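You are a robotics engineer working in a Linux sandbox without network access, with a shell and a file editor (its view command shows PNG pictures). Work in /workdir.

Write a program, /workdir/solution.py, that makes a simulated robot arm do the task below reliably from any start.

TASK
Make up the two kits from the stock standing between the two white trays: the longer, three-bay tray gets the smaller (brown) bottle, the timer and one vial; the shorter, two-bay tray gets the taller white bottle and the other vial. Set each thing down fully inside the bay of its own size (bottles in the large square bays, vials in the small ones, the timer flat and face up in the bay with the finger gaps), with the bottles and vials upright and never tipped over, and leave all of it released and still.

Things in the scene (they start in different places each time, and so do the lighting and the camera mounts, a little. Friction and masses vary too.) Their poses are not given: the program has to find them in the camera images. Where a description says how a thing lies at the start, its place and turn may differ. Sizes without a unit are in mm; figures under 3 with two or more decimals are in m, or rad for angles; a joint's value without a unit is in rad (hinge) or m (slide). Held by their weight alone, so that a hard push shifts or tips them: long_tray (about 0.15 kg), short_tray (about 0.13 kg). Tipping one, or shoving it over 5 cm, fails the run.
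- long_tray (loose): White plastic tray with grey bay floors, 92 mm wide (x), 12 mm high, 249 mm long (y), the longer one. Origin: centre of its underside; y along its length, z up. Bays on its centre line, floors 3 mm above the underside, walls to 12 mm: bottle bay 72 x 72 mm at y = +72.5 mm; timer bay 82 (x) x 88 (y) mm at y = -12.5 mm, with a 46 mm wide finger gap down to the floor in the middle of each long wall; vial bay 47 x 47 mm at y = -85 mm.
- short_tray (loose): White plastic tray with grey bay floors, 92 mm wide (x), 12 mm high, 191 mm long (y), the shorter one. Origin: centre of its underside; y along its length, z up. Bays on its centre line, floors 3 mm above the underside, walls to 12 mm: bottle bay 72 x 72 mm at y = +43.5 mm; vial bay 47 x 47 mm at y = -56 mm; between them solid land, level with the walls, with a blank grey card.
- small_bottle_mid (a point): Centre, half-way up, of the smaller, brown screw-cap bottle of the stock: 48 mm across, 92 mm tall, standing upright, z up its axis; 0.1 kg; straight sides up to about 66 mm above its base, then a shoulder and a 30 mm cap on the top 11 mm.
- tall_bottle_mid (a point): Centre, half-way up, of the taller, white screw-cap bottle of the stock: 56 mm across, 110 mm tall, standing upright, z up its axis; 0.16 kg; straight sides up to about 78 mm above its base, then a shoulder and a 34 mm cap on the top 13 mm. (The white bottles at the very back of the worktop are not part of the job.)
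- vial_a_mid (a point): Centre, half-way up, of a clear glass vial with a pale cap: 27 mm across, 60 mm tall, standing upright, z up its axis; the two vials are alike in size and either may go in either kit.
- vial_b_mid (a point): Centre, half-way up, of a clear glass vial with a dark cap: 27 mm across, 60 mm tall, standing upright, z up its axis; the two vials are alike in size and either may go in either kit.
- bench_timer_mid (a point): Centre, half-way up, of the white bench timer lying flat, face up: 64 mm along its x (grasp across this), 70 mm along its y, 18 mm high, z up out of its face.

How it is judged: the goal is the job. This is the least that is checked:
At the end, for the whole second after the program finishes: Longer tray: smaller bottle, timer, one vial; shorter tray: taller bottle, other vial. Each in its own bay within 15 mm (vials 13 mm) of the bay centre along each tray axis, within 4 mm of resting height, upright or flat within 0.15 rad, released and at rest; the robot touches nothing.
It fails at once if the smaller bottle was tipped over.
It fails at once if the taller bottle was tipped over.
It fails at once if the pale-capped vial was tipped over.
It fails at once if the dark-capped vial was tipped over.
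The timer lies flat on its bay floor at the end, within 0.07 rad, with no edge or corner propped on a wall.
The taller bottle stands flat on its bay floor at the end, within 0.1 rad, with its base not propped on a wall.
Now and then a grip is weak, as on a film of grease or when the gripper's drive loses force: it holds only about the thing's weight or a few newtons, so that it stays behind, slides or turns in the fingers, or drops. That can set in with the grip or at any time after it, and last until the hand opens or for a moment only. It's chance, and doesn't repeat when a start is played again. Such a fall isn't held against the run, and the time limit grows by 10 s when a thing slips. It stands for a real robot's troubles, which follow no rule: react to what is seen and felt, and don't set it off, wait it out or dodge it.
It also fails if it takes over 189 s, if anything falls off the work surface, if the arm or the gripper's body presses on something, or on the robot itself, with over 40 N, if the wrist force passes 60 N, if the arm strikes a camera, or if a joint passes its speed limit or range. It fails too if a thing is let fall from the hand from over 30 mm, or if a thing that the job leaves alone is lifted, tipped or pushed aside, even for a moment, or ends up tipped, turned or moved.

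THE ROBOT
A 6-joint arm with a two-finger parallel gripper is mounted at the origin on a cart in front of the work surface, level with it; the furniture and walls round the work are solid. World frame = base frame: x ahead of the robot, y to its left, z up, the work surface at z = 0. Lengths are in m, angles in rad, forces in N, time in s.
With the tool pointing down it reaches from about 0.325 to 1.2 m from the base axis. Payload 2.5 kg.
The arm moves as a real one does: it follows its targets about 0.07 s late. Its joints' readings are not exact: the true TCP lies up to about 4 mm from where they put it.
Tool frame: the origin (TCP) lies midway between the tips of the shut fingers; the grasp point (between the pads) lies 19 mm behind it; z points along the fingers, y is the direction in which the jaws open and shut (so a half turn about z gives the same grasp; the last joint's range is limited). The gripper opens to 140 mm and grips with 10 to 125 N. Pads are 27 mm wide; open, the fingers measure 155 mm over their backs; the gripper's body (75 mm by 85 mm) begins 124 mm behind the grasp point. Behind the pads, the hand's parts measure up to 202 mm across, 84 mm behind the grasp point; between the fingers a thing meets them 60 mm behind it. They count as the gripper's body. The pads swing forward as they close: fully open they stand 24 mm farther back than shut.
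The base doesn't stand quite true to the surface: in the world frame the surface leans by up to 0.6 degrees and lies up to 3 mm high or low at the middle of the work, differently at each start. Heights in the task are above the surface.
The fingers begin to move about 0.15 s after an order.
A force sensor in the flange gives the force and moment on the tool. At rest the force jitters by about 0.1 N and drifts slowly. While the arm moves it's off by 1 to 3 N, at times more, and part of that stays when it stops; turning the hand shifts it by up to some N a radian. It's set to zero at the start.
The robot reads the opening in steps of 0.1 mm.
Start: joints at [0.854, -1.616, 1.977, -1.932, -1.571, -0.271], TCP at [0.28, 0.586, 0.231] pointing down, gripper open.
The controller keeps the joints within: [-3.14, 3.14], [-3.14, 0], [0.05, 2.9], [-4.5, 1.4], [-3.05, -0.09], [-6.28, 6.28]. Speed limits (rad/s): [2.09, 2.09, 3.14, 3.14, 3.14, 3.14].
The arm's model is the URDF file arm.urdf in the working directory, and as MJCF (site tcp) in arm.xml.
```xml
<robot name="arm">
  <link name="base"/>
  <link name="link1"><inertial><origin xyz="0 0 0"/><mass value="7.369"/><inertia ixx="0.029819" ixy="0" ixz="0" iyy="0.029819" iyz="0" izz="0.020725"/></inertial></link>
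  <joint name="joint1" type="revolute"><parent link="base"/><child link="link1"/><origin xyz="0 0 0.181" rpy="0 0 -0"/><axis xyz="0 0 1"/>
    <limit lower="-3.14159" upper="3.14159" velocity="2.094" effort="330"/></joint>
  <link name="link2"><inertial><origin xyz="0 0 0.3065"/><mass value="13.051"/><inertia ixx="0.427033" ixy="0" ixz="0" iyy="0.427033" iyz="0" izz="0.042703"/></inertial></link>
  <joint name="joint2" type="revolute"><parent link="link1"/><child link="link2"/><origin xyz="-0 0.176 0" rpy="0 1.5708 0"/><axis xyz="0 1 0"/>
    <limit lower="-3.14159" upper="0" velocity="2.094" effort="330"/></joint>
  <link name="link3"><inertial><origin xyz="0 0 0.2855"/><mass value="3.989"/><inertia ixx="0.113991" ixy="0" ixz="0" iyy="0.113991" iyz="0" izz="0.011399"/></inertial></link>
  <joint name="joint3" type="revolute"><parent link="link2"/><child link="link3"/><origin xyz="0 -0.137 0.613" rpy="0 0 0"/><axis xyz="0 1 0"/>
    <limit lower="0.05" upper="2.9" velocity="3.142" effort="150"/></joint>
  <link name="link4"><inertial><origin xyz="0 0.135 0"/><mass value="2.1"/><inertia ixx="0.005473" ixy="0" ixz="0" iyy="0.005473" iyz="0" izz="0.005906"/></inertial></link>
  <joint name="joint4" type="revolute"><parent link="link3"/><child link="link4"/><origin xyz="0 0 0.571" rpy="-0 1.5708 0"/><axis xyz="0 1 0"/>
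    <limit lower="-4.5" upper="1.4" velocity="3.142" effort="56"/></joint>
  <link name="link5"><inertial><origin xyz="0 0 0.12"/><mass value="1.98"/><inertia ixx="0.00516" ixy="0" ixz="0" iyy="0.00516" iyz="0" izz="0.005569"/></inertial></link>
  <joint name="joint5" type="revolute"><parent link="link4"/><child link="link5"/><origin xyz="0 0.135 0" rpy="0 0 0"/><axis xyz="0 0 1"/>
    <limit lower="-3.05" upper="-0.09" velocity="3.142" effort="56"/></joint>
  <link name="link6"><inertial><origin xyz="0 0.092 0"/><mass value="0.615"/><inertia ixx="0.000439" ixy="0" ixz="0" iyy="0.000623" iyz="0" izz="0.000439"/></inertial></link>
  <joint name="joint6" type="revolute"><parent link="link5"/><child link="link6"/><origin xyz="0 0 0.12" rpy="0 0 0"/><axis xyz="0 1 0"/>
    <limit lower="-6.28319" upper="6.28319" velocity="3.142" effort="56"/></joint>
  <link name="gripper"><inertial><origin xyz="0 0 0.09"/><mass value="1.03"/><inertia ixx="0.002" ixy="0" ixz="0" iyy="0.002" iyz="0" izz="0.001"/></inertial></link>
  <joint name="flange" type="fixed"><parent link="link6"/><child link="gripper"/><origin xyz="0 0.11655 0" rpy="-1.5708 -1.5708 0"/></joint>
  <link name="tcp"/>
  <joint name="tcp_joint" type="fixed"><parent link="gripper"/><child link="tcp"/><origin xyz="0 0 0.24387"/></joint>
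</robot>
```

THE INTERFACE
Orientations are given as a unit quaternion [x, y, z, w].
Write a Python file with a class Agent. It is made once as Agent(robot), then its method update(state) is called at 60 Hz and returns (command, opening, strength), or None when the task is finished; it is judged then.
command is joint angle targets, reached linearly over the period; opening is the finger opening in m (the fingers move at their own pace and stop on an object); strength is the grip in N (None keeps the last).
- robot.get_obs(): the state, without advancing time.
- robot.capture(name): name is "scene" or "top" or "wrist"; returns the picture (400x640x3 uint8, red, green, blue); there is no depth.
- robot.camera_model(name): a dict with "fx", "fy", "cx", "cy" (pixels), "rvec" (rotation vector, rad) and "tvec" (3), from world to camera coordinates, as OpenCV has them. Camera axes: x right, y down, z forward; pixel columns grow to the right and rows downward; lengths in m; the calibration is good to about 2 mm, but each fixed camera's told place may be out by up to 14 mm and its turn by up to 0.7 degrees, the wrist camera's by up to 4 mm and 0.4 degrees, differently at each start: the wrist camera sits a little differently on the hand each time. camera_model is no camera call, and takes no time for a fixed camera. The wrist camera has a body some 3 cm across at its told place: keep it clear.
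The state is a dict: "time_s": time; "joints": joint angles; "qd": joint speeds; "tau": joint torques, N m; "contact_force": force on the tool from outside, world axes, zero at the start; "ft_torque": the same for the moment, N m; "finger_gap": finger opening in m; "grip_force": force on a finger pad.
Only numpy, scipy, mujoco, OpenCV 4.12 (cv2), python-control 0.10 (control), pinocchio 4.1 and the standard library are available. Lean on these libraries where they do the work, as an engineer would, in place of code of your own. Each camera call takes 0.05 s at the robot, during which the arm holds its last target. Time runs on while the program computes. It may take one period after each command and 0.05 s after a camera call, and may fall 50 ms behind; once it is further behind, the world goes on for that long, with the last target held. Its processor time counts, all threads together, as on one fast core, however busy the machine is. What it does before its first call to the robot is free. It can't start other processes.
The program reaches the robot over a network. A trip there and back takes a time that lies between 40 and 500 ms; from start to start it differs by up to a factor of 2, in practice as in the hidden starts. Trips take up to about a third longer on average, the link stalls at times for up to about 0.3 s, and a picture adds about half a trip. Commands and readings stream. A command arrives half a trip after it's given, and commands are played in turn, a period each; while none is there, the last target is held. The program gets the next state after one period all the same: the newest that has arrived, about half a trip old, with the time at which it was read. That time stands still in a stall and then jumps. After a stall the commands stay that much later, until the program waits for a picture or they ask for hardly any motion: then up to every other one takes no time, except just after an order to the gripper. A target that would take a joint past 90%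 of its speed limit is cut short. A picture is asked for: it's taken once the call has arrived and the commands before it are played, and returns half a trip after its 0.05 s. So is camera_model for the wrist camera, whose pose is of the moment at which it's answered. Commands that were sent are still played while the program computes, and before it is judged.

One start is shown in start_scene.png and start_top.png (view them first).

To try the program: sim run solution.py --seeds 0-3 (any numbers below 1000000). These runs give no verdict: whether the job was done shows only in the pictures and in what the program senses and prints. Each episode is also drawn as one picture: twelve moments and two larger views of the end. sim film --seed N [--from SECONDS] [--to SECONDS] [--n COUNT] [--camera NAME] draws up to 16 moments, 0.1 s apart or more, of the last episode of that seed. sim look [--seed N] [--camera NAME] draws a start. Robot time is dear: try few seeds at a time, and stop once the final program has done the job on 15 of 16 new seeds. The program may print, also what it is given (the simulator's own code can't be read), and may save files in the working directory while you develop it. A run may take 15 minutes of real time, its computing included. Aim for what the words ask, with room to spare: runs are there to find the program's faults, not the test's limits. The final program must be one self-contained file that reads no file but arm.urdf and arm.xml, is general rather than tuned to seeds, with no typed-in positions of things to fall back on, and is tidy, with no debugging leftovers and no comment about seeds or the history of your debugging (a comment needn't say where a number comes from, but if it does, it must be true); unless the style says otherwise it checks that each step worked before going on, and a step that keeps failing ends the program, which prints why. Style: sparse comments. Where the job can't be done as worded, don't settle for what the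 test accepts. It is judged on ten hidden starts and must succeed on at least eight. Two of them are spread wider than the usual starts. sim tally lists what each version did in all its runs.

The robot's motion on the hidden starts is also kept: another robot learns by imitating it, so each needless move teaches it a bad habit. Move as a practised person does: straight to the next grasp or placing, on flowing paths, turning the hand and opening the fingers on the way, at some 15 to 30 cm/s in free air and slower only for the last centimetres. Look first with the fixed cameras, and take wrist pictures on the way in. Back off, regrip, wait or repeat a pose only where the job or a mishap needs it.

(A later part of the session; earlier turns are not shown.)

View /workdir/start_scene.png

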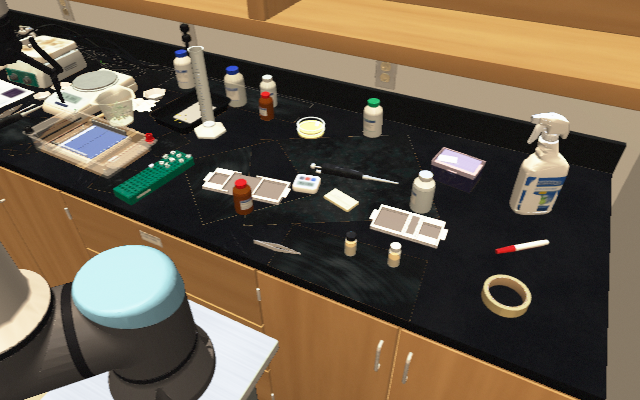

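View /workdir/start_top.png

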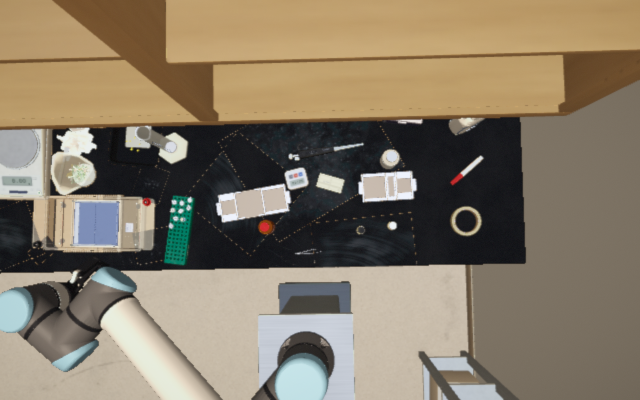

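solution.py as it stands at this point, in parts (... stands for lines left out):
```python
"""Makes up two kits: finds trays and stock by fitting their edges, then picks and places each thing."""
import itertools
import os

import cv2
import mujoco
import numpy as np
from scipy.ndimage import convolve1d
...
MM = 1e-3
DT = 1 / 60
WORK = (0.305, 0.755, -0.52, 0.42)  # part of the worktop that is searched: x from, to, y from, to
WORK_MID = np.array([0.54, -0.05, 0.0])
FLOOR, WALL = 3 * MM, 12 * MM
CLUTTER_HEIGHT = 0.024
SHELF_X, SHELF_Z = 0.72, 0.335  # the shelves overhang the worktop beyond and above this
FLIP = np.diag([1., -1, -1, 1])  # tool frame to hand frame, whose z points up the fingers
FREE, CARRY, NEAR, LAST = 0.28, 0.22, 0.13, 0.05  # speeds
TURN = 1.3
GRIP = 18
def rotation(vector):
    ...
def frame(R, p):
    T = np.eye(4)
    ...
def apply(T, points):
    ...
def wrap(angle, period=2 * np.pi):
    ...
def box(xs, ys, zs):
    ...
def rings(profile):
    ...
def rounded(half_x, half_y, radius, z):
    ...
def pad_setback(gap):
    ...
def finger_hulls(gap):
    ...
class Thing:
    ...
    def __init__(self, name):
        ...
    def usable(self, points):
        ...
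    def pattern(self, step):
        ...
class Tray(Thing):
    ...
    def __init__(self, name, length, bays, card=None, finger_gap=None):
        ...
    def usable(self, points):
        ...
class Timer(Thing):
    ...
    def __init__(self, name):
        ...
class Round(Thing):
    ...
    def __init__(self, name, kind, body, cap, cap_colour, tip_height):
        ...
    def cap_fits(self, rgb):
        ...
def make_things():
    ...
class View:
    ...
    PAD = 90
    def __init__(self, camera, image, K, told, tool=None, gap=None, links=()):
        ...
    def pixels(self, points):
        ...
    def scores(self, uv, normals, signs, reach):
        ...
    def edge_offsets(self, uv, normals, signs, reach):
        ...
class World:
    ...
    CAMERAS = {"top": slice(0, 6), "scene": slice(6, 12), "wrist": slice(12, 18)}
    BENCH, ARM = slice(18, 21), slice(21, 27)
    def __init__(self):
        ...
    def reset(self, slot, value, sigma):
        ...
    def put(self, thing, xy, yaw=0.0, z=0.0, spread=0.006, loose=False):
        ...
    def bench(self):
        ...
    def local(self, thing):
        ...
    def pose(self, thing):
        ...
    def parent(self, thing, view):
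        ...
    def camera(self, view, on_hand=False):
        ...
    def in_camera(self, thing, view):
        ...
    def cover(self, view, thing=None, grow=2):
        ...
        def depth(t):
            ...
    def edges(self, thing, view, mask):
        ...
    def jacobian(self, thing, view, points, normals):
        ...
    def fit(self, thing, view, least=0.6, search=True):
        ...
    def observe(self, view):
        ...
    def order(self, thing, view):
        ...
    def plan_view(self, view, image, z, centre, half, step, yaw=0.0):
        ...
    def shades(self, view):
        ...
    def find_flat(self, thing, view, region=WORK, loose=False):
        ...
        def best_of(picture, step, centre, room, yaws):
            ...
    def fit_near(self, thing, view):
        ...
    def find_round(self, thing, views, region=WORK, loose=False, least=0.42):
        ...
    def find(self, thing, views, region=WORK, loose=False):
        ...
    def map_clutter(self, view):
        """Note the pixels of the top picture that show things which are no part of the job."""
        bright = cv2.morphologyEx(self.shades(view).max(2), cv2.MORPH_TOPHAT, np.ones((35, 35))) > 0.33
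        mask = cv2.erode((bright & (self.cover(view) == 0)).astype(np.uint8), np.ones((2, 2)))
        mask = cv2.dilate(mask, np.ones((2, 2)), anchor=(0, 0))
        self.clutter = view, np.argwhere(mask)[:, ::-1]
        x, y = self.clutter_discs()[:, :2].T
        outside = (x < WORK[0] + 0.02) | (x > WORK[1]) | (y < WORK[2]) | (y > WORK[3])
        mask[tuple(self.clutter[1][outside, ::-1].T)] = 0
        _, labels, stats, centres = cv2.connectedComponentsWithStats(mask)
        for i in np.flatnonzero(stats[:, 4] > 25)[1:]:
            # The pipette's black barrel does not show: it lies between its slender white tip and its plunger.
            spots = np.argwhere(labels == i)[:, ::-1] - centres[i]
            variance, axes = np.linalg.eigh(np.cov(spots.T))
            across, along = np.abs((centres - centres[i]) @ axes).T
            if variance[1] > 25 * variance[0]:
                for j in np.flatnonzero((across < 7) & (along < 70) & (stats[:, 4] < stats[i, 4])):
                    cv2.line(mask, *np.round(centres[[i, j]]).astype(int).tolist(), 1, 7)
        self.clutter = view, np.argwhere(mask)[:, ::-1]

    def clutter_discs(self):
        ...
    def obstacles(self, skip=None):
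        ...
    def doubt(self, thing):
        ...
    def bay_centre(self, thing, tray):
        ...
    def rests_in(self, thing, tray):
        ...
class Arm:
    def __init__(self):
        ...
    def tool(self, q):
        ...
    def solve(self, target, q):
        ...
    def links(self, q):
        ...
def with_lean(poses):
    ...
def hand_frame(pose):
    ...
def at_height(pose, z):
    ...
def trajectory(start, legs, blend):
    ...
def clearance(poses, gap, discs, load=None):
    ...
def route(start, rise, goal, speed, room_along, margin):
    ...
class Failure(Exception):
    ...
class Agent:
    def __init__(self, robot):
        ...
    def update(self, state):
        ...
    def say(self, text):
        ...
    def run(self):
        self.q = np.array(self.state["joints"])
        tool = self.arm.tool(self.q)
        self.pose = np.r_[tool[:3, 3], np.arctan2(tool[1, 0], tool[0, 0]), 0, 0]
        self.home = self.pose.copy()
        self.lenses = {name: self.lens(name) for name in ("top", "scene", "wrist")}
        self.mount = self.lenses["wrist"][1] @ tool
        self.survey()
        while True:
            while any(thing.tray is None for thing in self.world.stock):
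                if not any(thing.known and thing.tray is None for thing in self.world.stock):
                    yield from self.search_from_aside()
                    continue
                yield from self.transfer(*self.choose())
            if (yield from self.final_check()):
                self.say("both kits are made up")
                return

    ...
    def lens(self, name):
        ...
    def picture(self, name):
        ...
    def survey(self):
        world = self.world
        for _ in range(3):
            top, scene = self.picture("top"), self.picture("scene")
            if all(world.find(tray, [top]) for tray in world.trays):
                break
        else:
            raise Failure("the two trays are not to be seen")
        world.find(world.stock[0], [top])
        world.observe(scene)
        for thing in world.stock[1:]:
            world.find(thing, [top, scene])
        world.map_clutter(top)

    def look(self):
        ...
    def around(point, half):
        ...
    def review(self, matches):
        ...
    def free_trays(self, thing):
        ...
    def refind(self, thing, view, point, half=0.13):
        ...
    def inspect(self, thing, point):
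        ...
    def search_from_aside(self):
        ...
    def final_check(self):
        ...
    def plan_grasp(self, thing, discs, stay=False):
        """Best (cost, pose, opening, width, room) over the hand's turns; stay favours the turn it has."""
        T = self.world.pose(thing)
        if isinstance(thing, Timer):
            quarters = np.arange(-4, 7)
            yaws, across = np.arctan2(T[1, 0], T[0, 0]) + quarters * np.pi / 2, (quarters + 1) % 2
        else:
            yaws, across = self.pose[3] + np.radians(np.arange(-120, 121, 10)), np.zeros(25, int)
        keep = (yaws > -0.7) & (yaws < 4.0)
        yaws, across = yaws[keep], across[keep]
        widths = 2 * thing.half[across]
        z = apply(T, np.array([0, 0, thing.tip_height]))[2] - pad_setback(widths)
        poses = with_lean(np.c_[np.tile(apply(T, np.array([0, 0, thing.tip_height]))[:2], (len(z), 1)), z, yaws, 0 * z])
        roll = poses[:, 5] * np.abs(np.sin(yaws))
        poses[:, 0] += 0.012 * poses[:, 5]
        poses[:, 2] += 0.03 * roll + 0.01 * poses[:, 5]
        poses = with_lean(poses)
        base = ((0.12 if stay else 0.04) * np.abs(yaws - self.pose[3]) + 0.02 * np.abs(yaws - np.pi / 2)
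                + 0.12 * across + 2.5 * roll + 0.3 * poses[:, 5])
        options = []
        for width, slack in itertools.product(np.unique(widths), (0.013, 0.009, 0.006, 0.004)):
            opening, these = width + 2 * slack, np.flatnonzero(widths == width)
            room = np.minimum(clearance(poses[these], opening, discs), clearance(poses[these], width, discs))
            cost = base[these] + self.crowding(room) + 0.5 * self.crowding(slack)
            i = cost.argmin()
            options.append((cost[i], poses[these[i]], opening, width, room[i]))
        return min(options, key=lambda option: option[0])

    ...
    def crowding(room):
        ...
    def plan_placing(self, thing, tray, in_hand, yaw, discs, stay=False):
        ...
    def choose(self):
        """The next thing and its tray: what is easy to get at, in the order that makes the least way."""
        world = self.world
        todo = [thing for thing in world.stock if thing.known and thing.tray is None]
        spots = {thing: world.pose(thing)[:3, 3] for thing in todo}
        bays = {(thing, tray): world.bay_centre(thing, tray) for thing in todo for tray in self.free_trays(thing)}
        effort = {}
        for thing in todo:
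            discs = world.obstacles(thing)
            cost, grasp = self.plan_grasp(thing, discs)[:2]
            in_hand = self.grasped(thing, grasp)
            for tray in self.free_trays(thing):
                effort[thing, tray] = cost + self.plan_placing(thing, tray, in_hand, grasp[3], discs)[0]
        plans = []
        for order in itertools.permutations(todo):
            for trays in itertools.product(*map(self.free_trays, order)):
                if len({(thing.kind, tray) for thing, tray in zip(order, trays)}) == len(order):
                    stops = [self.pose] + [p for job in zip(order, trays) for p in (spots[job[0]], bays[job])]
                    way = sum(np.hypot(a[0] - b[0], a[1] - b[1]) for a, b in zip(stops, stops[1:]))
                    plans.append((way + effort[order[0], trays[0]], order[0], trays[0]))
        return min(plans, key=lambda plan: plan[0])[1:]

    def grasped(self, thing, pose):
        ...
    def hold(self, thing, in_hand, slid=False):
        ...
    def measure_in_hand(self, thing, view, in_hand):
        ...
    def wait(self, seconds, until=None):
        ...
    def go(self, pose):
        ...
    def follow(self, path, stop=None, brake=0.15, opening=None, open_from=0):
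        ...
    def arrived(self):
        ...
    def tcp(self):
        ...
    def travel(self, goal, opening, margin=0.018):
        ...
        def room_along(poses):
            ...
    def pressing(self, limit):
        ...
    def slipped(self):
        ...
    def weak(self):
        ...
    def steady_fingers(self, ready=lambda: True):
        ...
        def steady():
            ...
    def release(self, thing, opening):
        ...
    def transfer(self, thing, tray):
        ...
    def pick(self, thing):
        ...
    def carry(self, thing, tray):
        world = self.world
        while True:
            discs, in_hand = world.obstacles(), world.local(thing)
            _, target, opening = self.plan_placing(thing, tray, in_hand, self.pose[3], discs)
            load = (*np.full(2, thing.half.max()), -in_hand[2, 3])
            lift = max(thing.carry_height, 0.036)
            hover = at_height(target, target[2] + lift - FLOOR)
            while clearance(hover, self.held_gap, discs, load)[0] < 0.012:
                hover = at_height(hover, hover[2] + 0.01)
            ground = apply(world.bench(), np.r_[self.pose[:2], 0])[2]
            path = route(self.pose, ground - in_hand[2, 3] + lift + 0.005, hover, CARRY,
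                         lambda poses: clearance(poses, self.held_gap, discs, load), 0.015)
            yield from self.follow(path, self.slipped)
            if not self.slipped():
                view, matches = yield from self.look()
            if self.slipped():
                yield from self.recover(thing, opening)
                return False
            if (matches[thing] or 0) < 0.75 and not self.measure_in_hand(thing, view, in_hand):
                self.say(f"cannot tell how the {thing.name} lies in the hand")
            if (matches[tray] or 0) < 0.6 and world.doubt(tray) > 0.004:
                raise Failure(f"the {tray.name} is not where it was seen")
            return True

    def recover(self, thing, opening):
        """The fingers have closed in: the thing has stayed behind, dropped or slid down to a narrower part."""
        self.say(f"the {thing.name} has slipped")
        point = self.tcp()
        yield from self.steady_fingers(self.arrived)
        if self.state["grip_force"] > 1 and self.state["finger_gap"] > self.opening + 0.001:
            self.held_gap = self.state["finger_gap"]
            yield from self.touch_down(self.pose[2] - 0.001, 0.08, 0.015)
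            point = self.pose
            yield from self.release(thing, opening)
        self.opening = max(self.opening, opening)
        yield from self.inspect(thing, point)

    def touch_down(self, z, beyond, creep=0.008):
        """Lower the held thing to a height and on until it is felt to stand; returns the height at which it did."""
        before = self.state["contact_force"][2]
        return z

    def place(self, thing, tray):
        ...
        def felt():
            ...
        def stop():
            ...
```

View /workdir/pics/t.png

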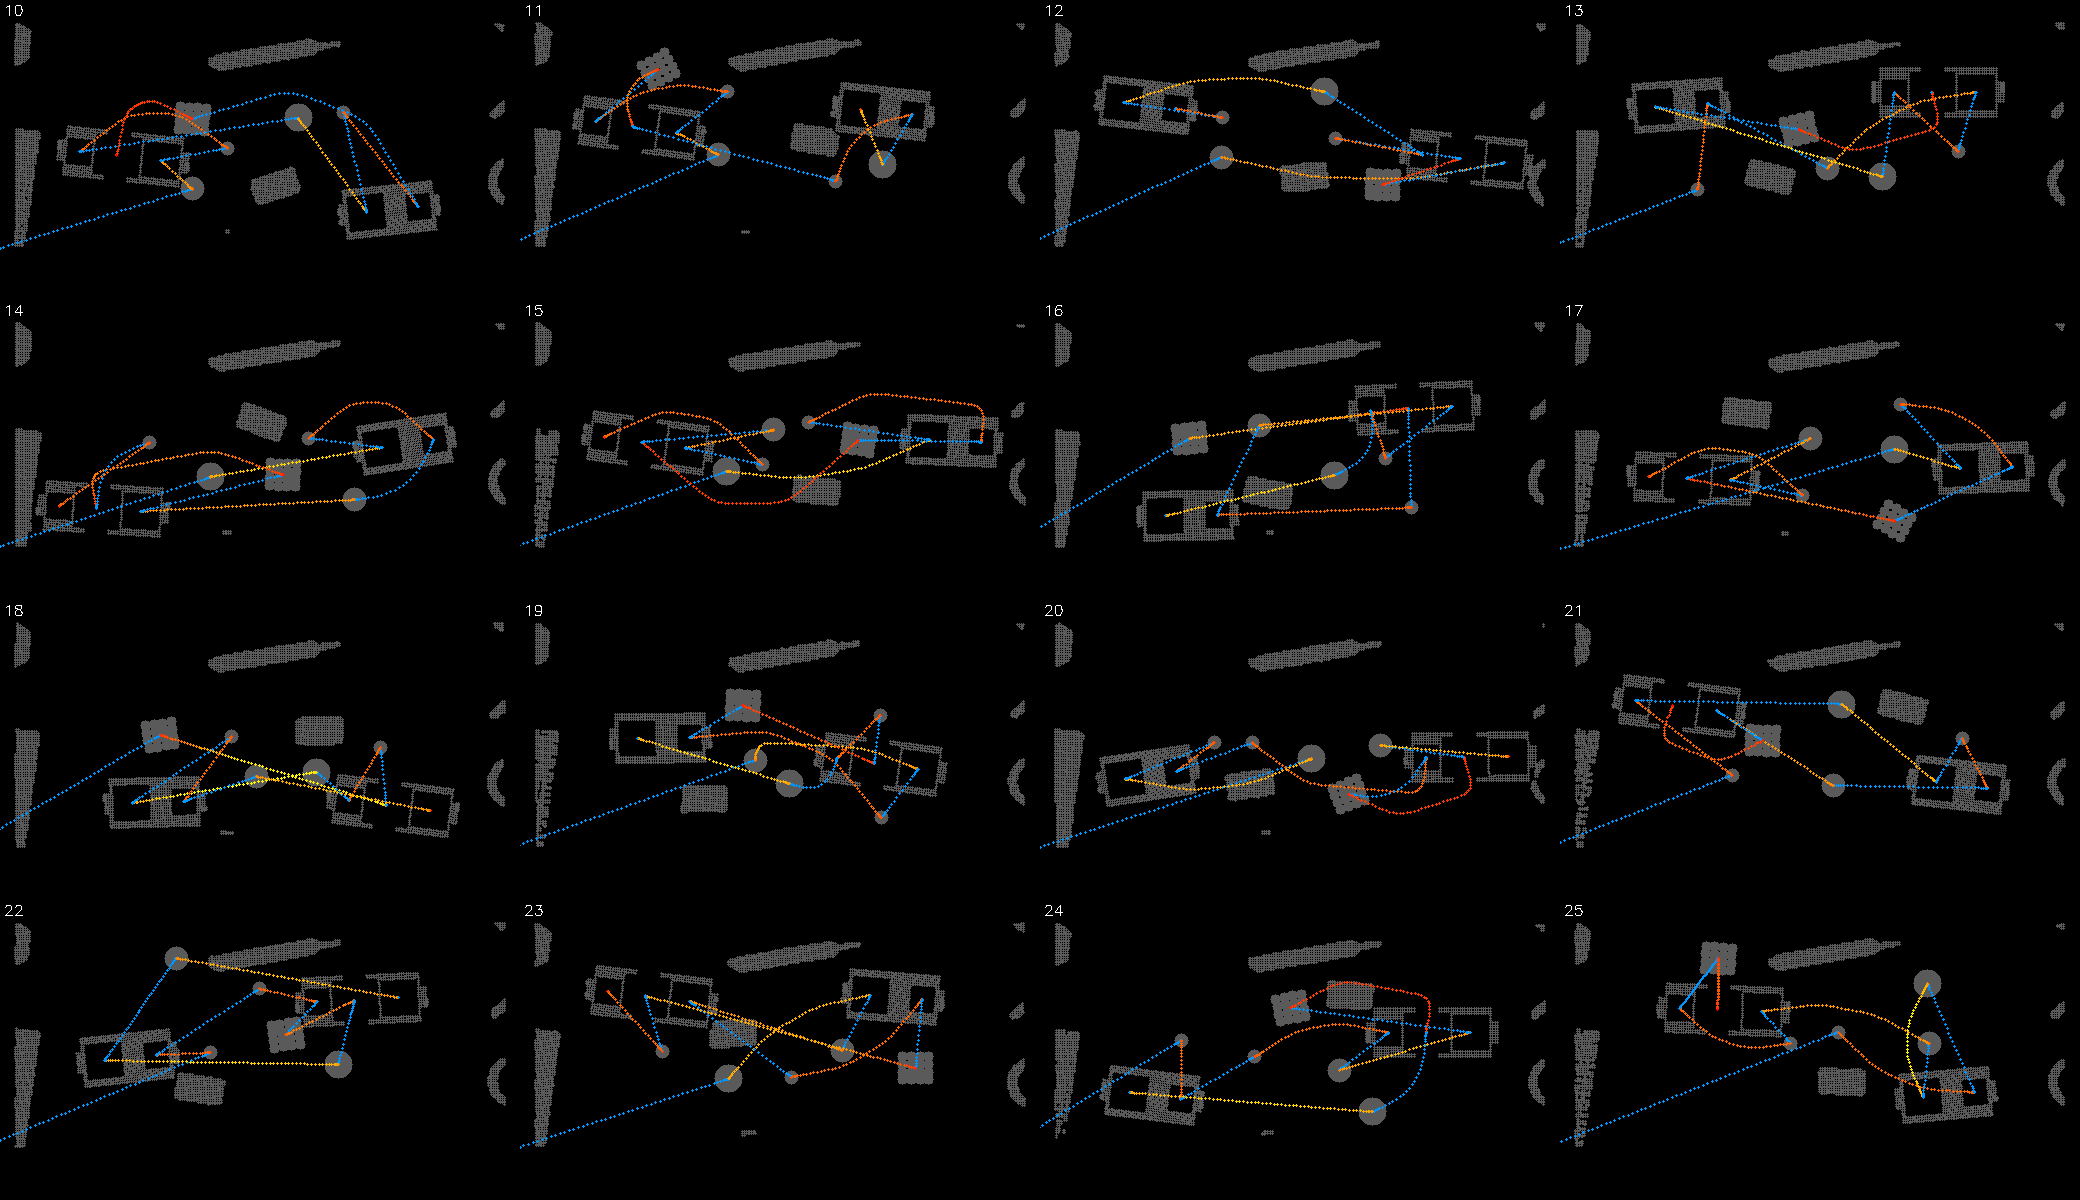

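```bash
cd /workdir; python - <<'E'
s=open('solution.py').read()
def rep(a,b):
    global s
    assert s.count(a)==1,(s.count(a),a); s=s.replace(a,b)
a=s.index("        bright = cv2.morphologyEx(self.shades"); b=s.index("        self.clutter = view, np.argwhere(mask)")
s=s[:a]+'''        raised = cv2.morphologyEx(self.shades(view), cv2.MORPH_TOPHAT, np.ones((35, 35)))
        solid = cv2.erode((raised.max(2) > 0.33).astype(np.uint8), np.ones((2, 2)))
        mask = (cv2.dilate(solid, np.ones((2, 2)), anchor=(0, 0)) | (raised.min(2) > 0.24)) & (1 - self.cover(view))
'''+s[b:]
rep("outside = (x < WORK[0] + 0.02)","outside = (x < WORK[0] + 0.015)")
rep("if variance[1] > 25 * variance[0]:","if variance[1] > 25 * variance[0] and variance[1] < 150:")
rep("+ 0.12 * across + 2.5 * roll + 0.3 * poses[:, 5])","+ 0.12 * across + 2.5 * roll + 0.6 * with_lean(poses + [0, 0, 0.08, 0, 0, 0])[:, 5])")
rep('''        plans = []
        for order in''','''
        @functools.cache
        def detour(job, other, its_tray):
            a, b = spots[job[0]][:2], bays[job][:2]
            c = (bays[other, its_tray] if its_tray else world.pose(other)[:3, 3])[:2]
            nearest = a + (b - a) * np.clip((c - a) @ (b - a) / ((b - a) @ (b - a) + 1e-9), 0, 1)
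            return 1.5 * max(job[0].half[0] + other.half[0] + 0.035 - np.hypot(*(c - nearest)), 0)

        tall = [thing for thing in world.stock if thing.known and isinstance(thing, Round)]
        plans = []
        for order in''')
rep('''                    stops = [self.pose] + [p for job in zip(order, trays) for p in (spots[job[0]], bays[job])]
                    way = sum(np.hypot(a[0] - b[0], a[1] - b[1]) for a, b in zip(stops, stops[1:]))
''','''                    jobs = list(zip(order, trays))
                    stops = [self.pose] + [p for job in jobs for p in (spots[job[0]], bays[job])]
                    way = sum(np.hypot(a[0] - b[0], a[1] - b[1]) for a, b in zip(stops, stops[1:]))
                    way += sum(detour(job, other, dict(jobs[:i]).get(other))
                               for i, job in enumerate(jobs) for other in tall if other is not job[0])
''')
rep("import itertools","import functools\nimport itertools")
a=s.index("    def touch_down(")
s=s[:a]+'''    def touch_down(self, legs, creep):
        """Lower the held thing along the legs, then on along creep, until it is felt to stand."""
        before = self.state["contact_force"][2]

        def felt():
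            return self.state["contact_force"][2] - before > 3.5

        def stop():
            return felt() or self.slipped()

        if legs and not (yield from self.follow(trajectory(self.pose, legs, 0.3), stop, 0)):
            yield from self.wait(1.5, lambda: stop() or self.arrived())
        yield from self.follow(trajectory(self.pose, [creep], 0.1), stop, 0)
        return felt() and not self.slipped()

    def place(self, thing, tray):
        world = self.world
        _, target, opening = self.plan_placing(thing, tray, world.local(thing), self.pose[3], world.obstacles(), True)
        legs = [(at_height(target, target[2] + above), speed) for above, speed in ((.02, NEAR), (.004, .08), (-.0005, .025))]
        felt = yield from self.touch_down(legs, (at_height(target, target[2] - 0.007), 0.006))
        height = self.tcp()[2] - target[2]
        self.say(f"DBG touch {height / MM:.1f} mm cmd {(self.pose[2] - target[2]) / MM:.1f}")
        yield from self.release(thing, opening)
        if felt and abs(height) < 0.004:
            thing.tray = tray
            self.say(f"the {thing.name} stands in the {tray.name}")
        else:
            self.say(f"the {thing.name} did not come down as expected")
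            yield from self.inspect(thing, target)
'''
rep("yield from self.touch_down(self.pose[2] - 0.001, 0.08, 0.015)","yield from self.touch_down([], (at_height(self.pose, thing.tip_height), 0.015))")
a=s.index("        world = self.world\n        while True:\n            discs, in_hand"); b=s.index("    def recover(")
body=s[a:b].replace("        while True:\n","").splitlines()
s=s[:a]+body[0]+"\n"+"\n".join(l[4:] for l in body[1:])+"\n"+s[b:]
open('solution.py','w').write(s)
E
export OMP_NUM_THREADS=1 OPENBLAS_NUM_THREADS=1; python dev/t5.py 10 26 | cut -c1-170; sim run dev/log.py --seeds 22-23
```

View /workdir/pics/t.png

```text
10 T30 qd0.52 q3 2.52 z0.12 cpu0.72,0.19,0.32 dar y1.1 r18 s13 | bro y1.5 r30 s13 | whi y1.5 r30 s13 | pal y1.5 r30 s13 | tim y3.0 r24 s13 X
11 T27 qd0.45 q3 2.48 z0.12 cpu0.72,0.42,0.61 bro y1.1 r30 s13 | pal y1.5 r13 s9 | tim y2.1 r19 s13 L0.03 | dar y1.6 r13 s13 | whi y1.6 r30 s13
12 T29 qd0.27 q3 2.48 z0.12 cpu0.66,0.04,0.20 bro y1.1 r17 s13 | tim y1.5 r17 s13 | pal y1.1 r12 s13 | whi y1.5 r30 s13 | dar y1.5 r30 s13
13 T29 qd0.28 q3 2.49 z0.14 cpu0.69,0.08,0.27 pal y1.1 r30 s13 | bro y1.5 r30 s13 | dar y1.5 r30 s13 | whi y1.5 r30 s13 | tim y1.8 r22 s13
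14 T30 qd0.31 q3 2.53 z0.14 cpu0.68,0.16,0.38 whi y1.1 r30 s13 | dar y1.5 r17 s13 | bro y1.5 r15 s13 | tim y1.5 r14 s9 | pal y1.5 r30 s13
15 T32 qd0.32 q3 2.47 z0.15 cpu0.71,0.29,0.86 pal y2.0 r11 s13 | bro y1.6 r30 s13 | whi y1.6 r30 s13 | dar y1.6 r30 s13 | tim y1.4 r30 s13
16 T29 qd0.33 q3 2.60 z0.14 cpu0.67,0.04,0.19 bro y1.1 r30 s13 | pal y1.5 r30 s13 | tim y1.7 r30 s13 | dar y1.6 r25 s13 | whi y1.6 r30 s13
17 T30 qd0.33 q3 2.60 z0.12 cpu0.69,0.08,0.16 dar y1.1 r23 s13 | whi y1.5 r25 s13 | pal y1.5 r30 s13 | tim y1.1 r30 s13 | bro y1.5 r30 s13
18 T29 qd0.27 q3 2.57 z0.15 cpu0.63,0.12,0.36 dar y1.1 r30 s13 | bro y1.5 r30 s13 | pal y1.5 r27 s13 | whi y1.5 r30 s13 | tim y1.7 r28 s13
19 T28 qd0.30 q3 2.52 z0.14 cpu0.64,0.06,0.22 bro y1.1 r30 s13 | pal y1.5 r25 s13 | tim y1.5 r14 s9 | dar y1.4 r27 s13 | whi y1.4 r30 s13
20 T30 qd0.31 q3 2.55 z0.12 cpu0.65,0.08,0.22 whi y1.1 r30 s13 | pal y1.5 r14 s13 | dar y1.5 r16 s13 | bro y1.5 r30 s13 | tim y1.9 r30 s13
21 T28 qd0.30 q3 2.51 z0.12 cpu0.65,0.04,0.13 dar y1.1 r18 s13 | tim y1.5 r21 s13 | bro y1.4 r30 s13 | whi y1.4 r30 s13 | pal y1.6 r12 s13
22 T29 qd0.49 q3 2.43 z0.14 cpu0.68,0.08,0.27 dar y1.1 r13 s9 | pal y1.5 r12 s9 | tim y1.7 r10 s13 | whi y1.6 r30 s13 | bro y3.2 r30 s13 L0.10
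23 T30 qd0.31 q3 2.50 z0.12 cpu0.66,0.35,0.54 whi y1.1 r30 s13 | bro y1.5 r19 s13 | dar y1.5 r30 s13 | tim y1.6 r30 s13 | pal y1.5 r23 s13
24 T29 qd0.31 q3 2.52 z0.12 cpu0.65,0.05,0.19 tim y1.8 r24 s13 | whi y1.6 r30 s13 | pal y1.6 r29 s13 | dar y1.6 r30 s13 | bro y1.6 r30 s13
25 T29 qd0.45 q3 2.44 z0.16 cpu0.70,0.07,0.23 pal y1.1 r30 s13 | whi y1.5 r30 s13 | bro y1.5 r15 s13 | dar y1.5 r8 s13 | tim y3.1 r30 s13 L0.09 X
seed 22: ran (50.52 s, 1.33 s of it while the program computed)
  peaks (forces smoothed over 0.04 s; joint_speed as a share of its limit): {'wrist_N': 21.2, 'joint_speed': 0.48}
  printed:
           scene 0.6 {'short': 0.94, 'long ': 0.87, 'timer': 0.95}
           wrist 4.3 {'pale-': 0.98, 'dark-': 0.84, 'short': 1.0, 'brown': 1.0}
       6.8 s  the dark-capped vial has slipped
           wrist 8.6 {'brown': 0.99, 'short': 1.0}
           wrist 11.9 {'short': 1.0, 'brown': 0.94, 'dark-': 0.98}
      13.3 s  DBG touch -1.3 mm cmd -2.4
      13.7 s  the dark-capped vial stands in the short tray
           wrist 15.8 {'pale-': 0.95, 'long ': 1.0}
           wrist 18.9 {'timer': 0.92, 'white': 0.97, 'long ': 0.83, 'pale-': 0.98}
      21.1 s  DBG touch -5.5 mm cmd -7.0
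      21.6 s  the pale-capped vial did not come down as expected
           wrist 23.1 {'timer': 0.95, 'long ': 1.0, 'white': 1.0}
           wrist 24.4 {'timer': 0.98, 'long ': 0.94}
           wrist 28.0 {'pale-': 0.64, 'white': 0.95, 'long ': 1.0, 'timer': 0.72}
      29.5 s  DBG touch -1.7 mm cmd -3.0
      29.9 s  the timer stands in the long tray
           wrist 31.6 {'white': 0.93, 'pale-': 0.72, 'timer': 0.77, 'long ': 0.91}
           wrist 36.5 {'dark-': 0.93, 'short': 1.0, 'white': 0.96}
      38.1 s  DBG touch -1.4 mm cmd -2.8
      38.6 s  the white bottle stands in the short tray
           wrist 41.2 {'brown': 0.92}
           wrist 46.1 {'timer': 0.7, 'long ': 1.0, 'brown': 0.97}
      47.0 s  DBG touch 1.1 mm cmd -0.5
      47.4 s  the brown bottle stands in the long tray
           wrist 48.9 {'timer': 0.75, 'brown': 0.91, 'long ': 1.0}
           scene 49.1 {'white': 0.92, 'short': 0.92, 'long ': 0.98, 'timer': 0.7, 'pale-': 0.88, 'dark-': 0.76, 'brown': 1.0}
      49.1 s  both kits are made up
    /workdir/data/r59127.pkl
    timer [-0.4 -1.4  0. ] True
    brown bottle [-1.3  0.8  0. ] True
    white bottle [-0.4  0.5 -0. ] True
    pale-capped vial [-0.4  0.2 -1.5] True
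    dark-capped vial [ 1.4  0.7 -0. ] True
    [ 4.4 -0.3 -1.8  1.   1.6  1.6 -0.6  6.3 -4.7]
seed 23: ran (47.94 s, 1.27 s of it while the program computed)
  peaks (forces smoothed over 0.04 s; joint_speed as a share of its limit): {'wrist_N': 48.96, 'joint_speed': 0.3}
  printed:
           scene 0.9 {'short': 0.99, 'long ': 0.84, 'timer': 1.0}
           wrist 4.9 {'white': 0.97, 'pale-': 0.94, 'dark-': 1.0, 'long ': 1.0}
           wrist 9.6 {'brown': 0.95, 'dark-': 0.96, 'short': 1.0, 'white': 0.9}
      11.4 s  DBG touch -1.5 mm cmd -3.4
      11.9 s  the white bottle stands in the short tray
           wrist 13.9 {'brown': 0.94, 'dark-': 1.0, 'timer': 1.0, 'short': 1.0}
           wrist 18.4 {'pale-': 0.94, 'long ': 1.0, 'brown': 0.91}
      19.6 s  DBG touch -0.1 mm cmd -0.5
      20.1 s  the brown bottle stands in the long tray
           wrist 22.5 {'dark-': 0.99}
           wrist 26.7 {'timer': 0.95, 'short': 1.0, 'white': 0.53, 'dark-': 0.95}
      27.8 s  DBG touch -0.4 mm cmd -0.5
      28.3 s  the dark-capped vial stands in the short tray
           wrist 30.2 {'timer': 0.97, 'short': 0.97, 'dark-': 0.86, 'white': 0.79}
           wrist 36.3 {'long ': 1.0, 'timer': 0.84}
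      37.2 s  DBG touch 2.9 mm cmd -0.5
      37.8 s  the timer stands in the long tray
           wrist 39.7 {'timer': 0.76, 'pale-': 0.94, 'long ': 1.0}
           wrist 43.4 {'long ': 0.97, 'pale-': 0.91}
      44.4 s  DBG touch 0.5 mm cmd -0.5
      44.9 s  the pale-capped vial stands in the long tray
           wrist 46.5 {'timer': 0.9, 'pale-': 0.78, 'brown': 0.95, 'long ': 1.0}
      46.5 s  both kits are made up
    /workdir/data/r17136.pkl
    timer [-2.4 -0.7  0.1] True
    brown bottle [-0.5 -0.2  0.1] True
    white bottle [1.8 0.7 0. ] True
    pale-capped vial [-0.6 -0.4  0.1] True
    dark-capped vial [-0.1  0.3 -0. ] True
    [-3.6 -0.9  2.3  1.2  0.5  0.6 -5.3  3.   3. ]
seed 22 drawn, picture: /workdir/pics/film_6_22.png
seed 23 drawn, picture: /workdir/pics/film_6_23.png
2 run
```

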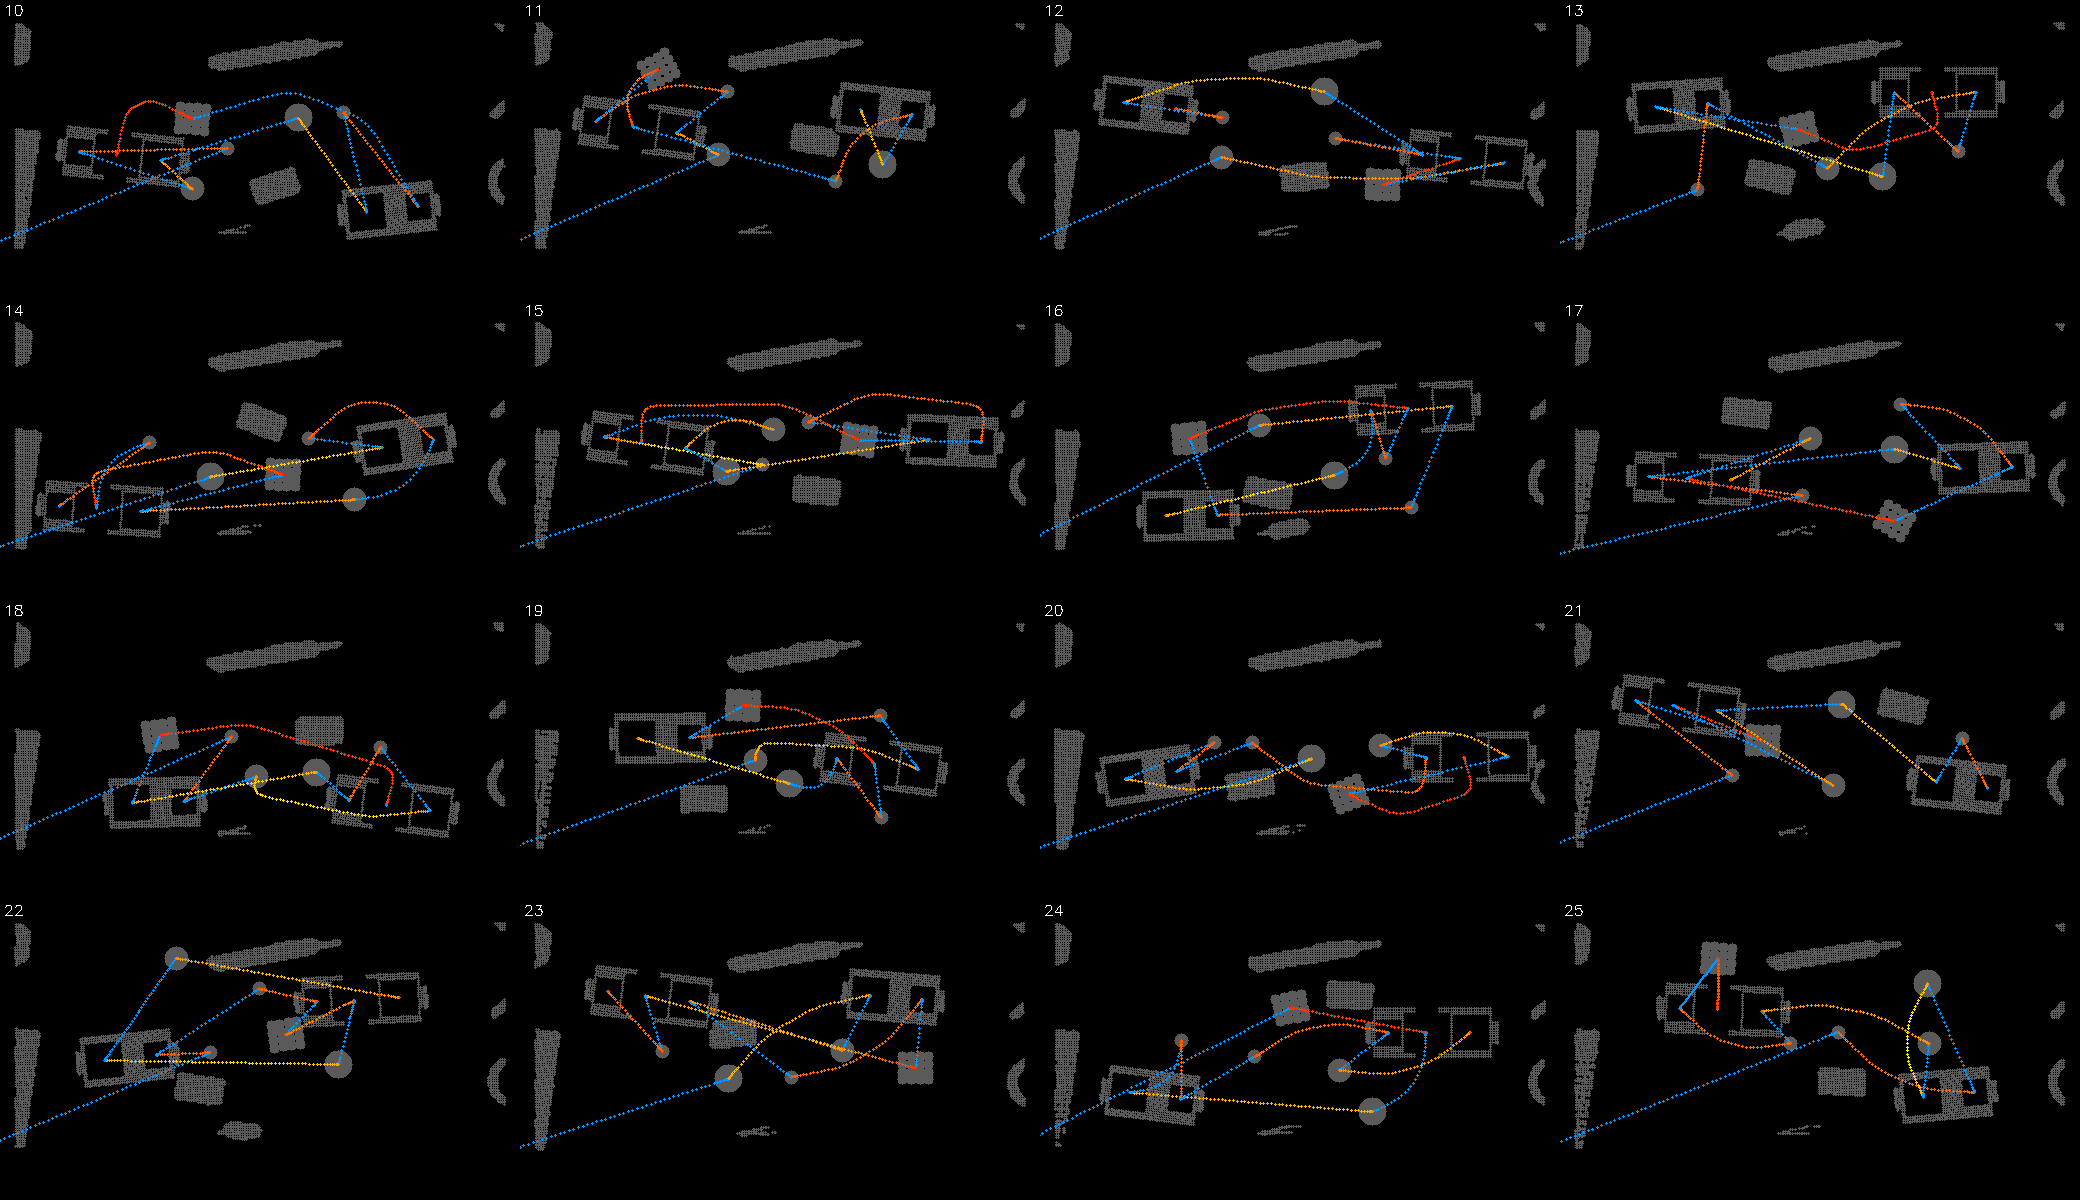

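```bash
cd /workdir; cat > dev/plot.py <<'E'
import sys,pickle,numpy as np,matplotlib; matplotlib.use('Agg'); import matplotlib.pyplot as P
fs=sys.argv[1:]; f,A=P.subplots(3*len(fs),1,figsize=(20,7*len(fs)))
for k,n in enumerate(fs):
    L,V,_=pickle.load(open(f'data/{n}.pkl','rb')); t=L[:,0]; a=A[3*k:]
    a[0].plot(t,L[:,3]*1e3,label='z');a[0].plot(t,L[:,7]*1e3,label='open');a[0].plot(t,L[:,8]*1e3,label='gap');a[0].legend();a[0].set_ylim(0,150)
    a[1].plot(t,L[:,9],label='grip');a[2].plot(t,L[:,10:13]);a[2].set_ylim(-6,max(20,L[:,12].max()))
    for x in a[:3]: x.grid(); x.set_xticks(np.arange(0,t[-1],2))
    print([round(v['dq'],4) for v in V])
P.tight_layout();P.savefig('pics/t.png',dpi=90)
E
python dev/plot.py r59127 r17136
```

View /workdir/pics/t.png

View /workdir/pics/film_6_22.png

```text
[np.float64(0.0), np.float64(0.0001), np.float64(0.0001), np.float64(0.0), np.float64(0.0001), np.float64(0.0001), np.float64(0.0001), np.float64(0.0001), np.float64(0.0001), np.float64(0.0001), np.float64(0.0001), np.float64(0.0001), np.float64(0.0001), np.float64(0.0002), np.float64(0.0001), np.float64(0.0001)]
[np.float64(0.0001), np.float64(0.0001), np.float64(0.0001), np.float64(0.0001), np.float64(0.0001), np.float64(0.0001), np.float64(0.0), np.float64(0.0), np.float64(0.0), np.float64(0.0001), np.float64(0.0), np.float64(0.0), np.float64(0.0)]
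```

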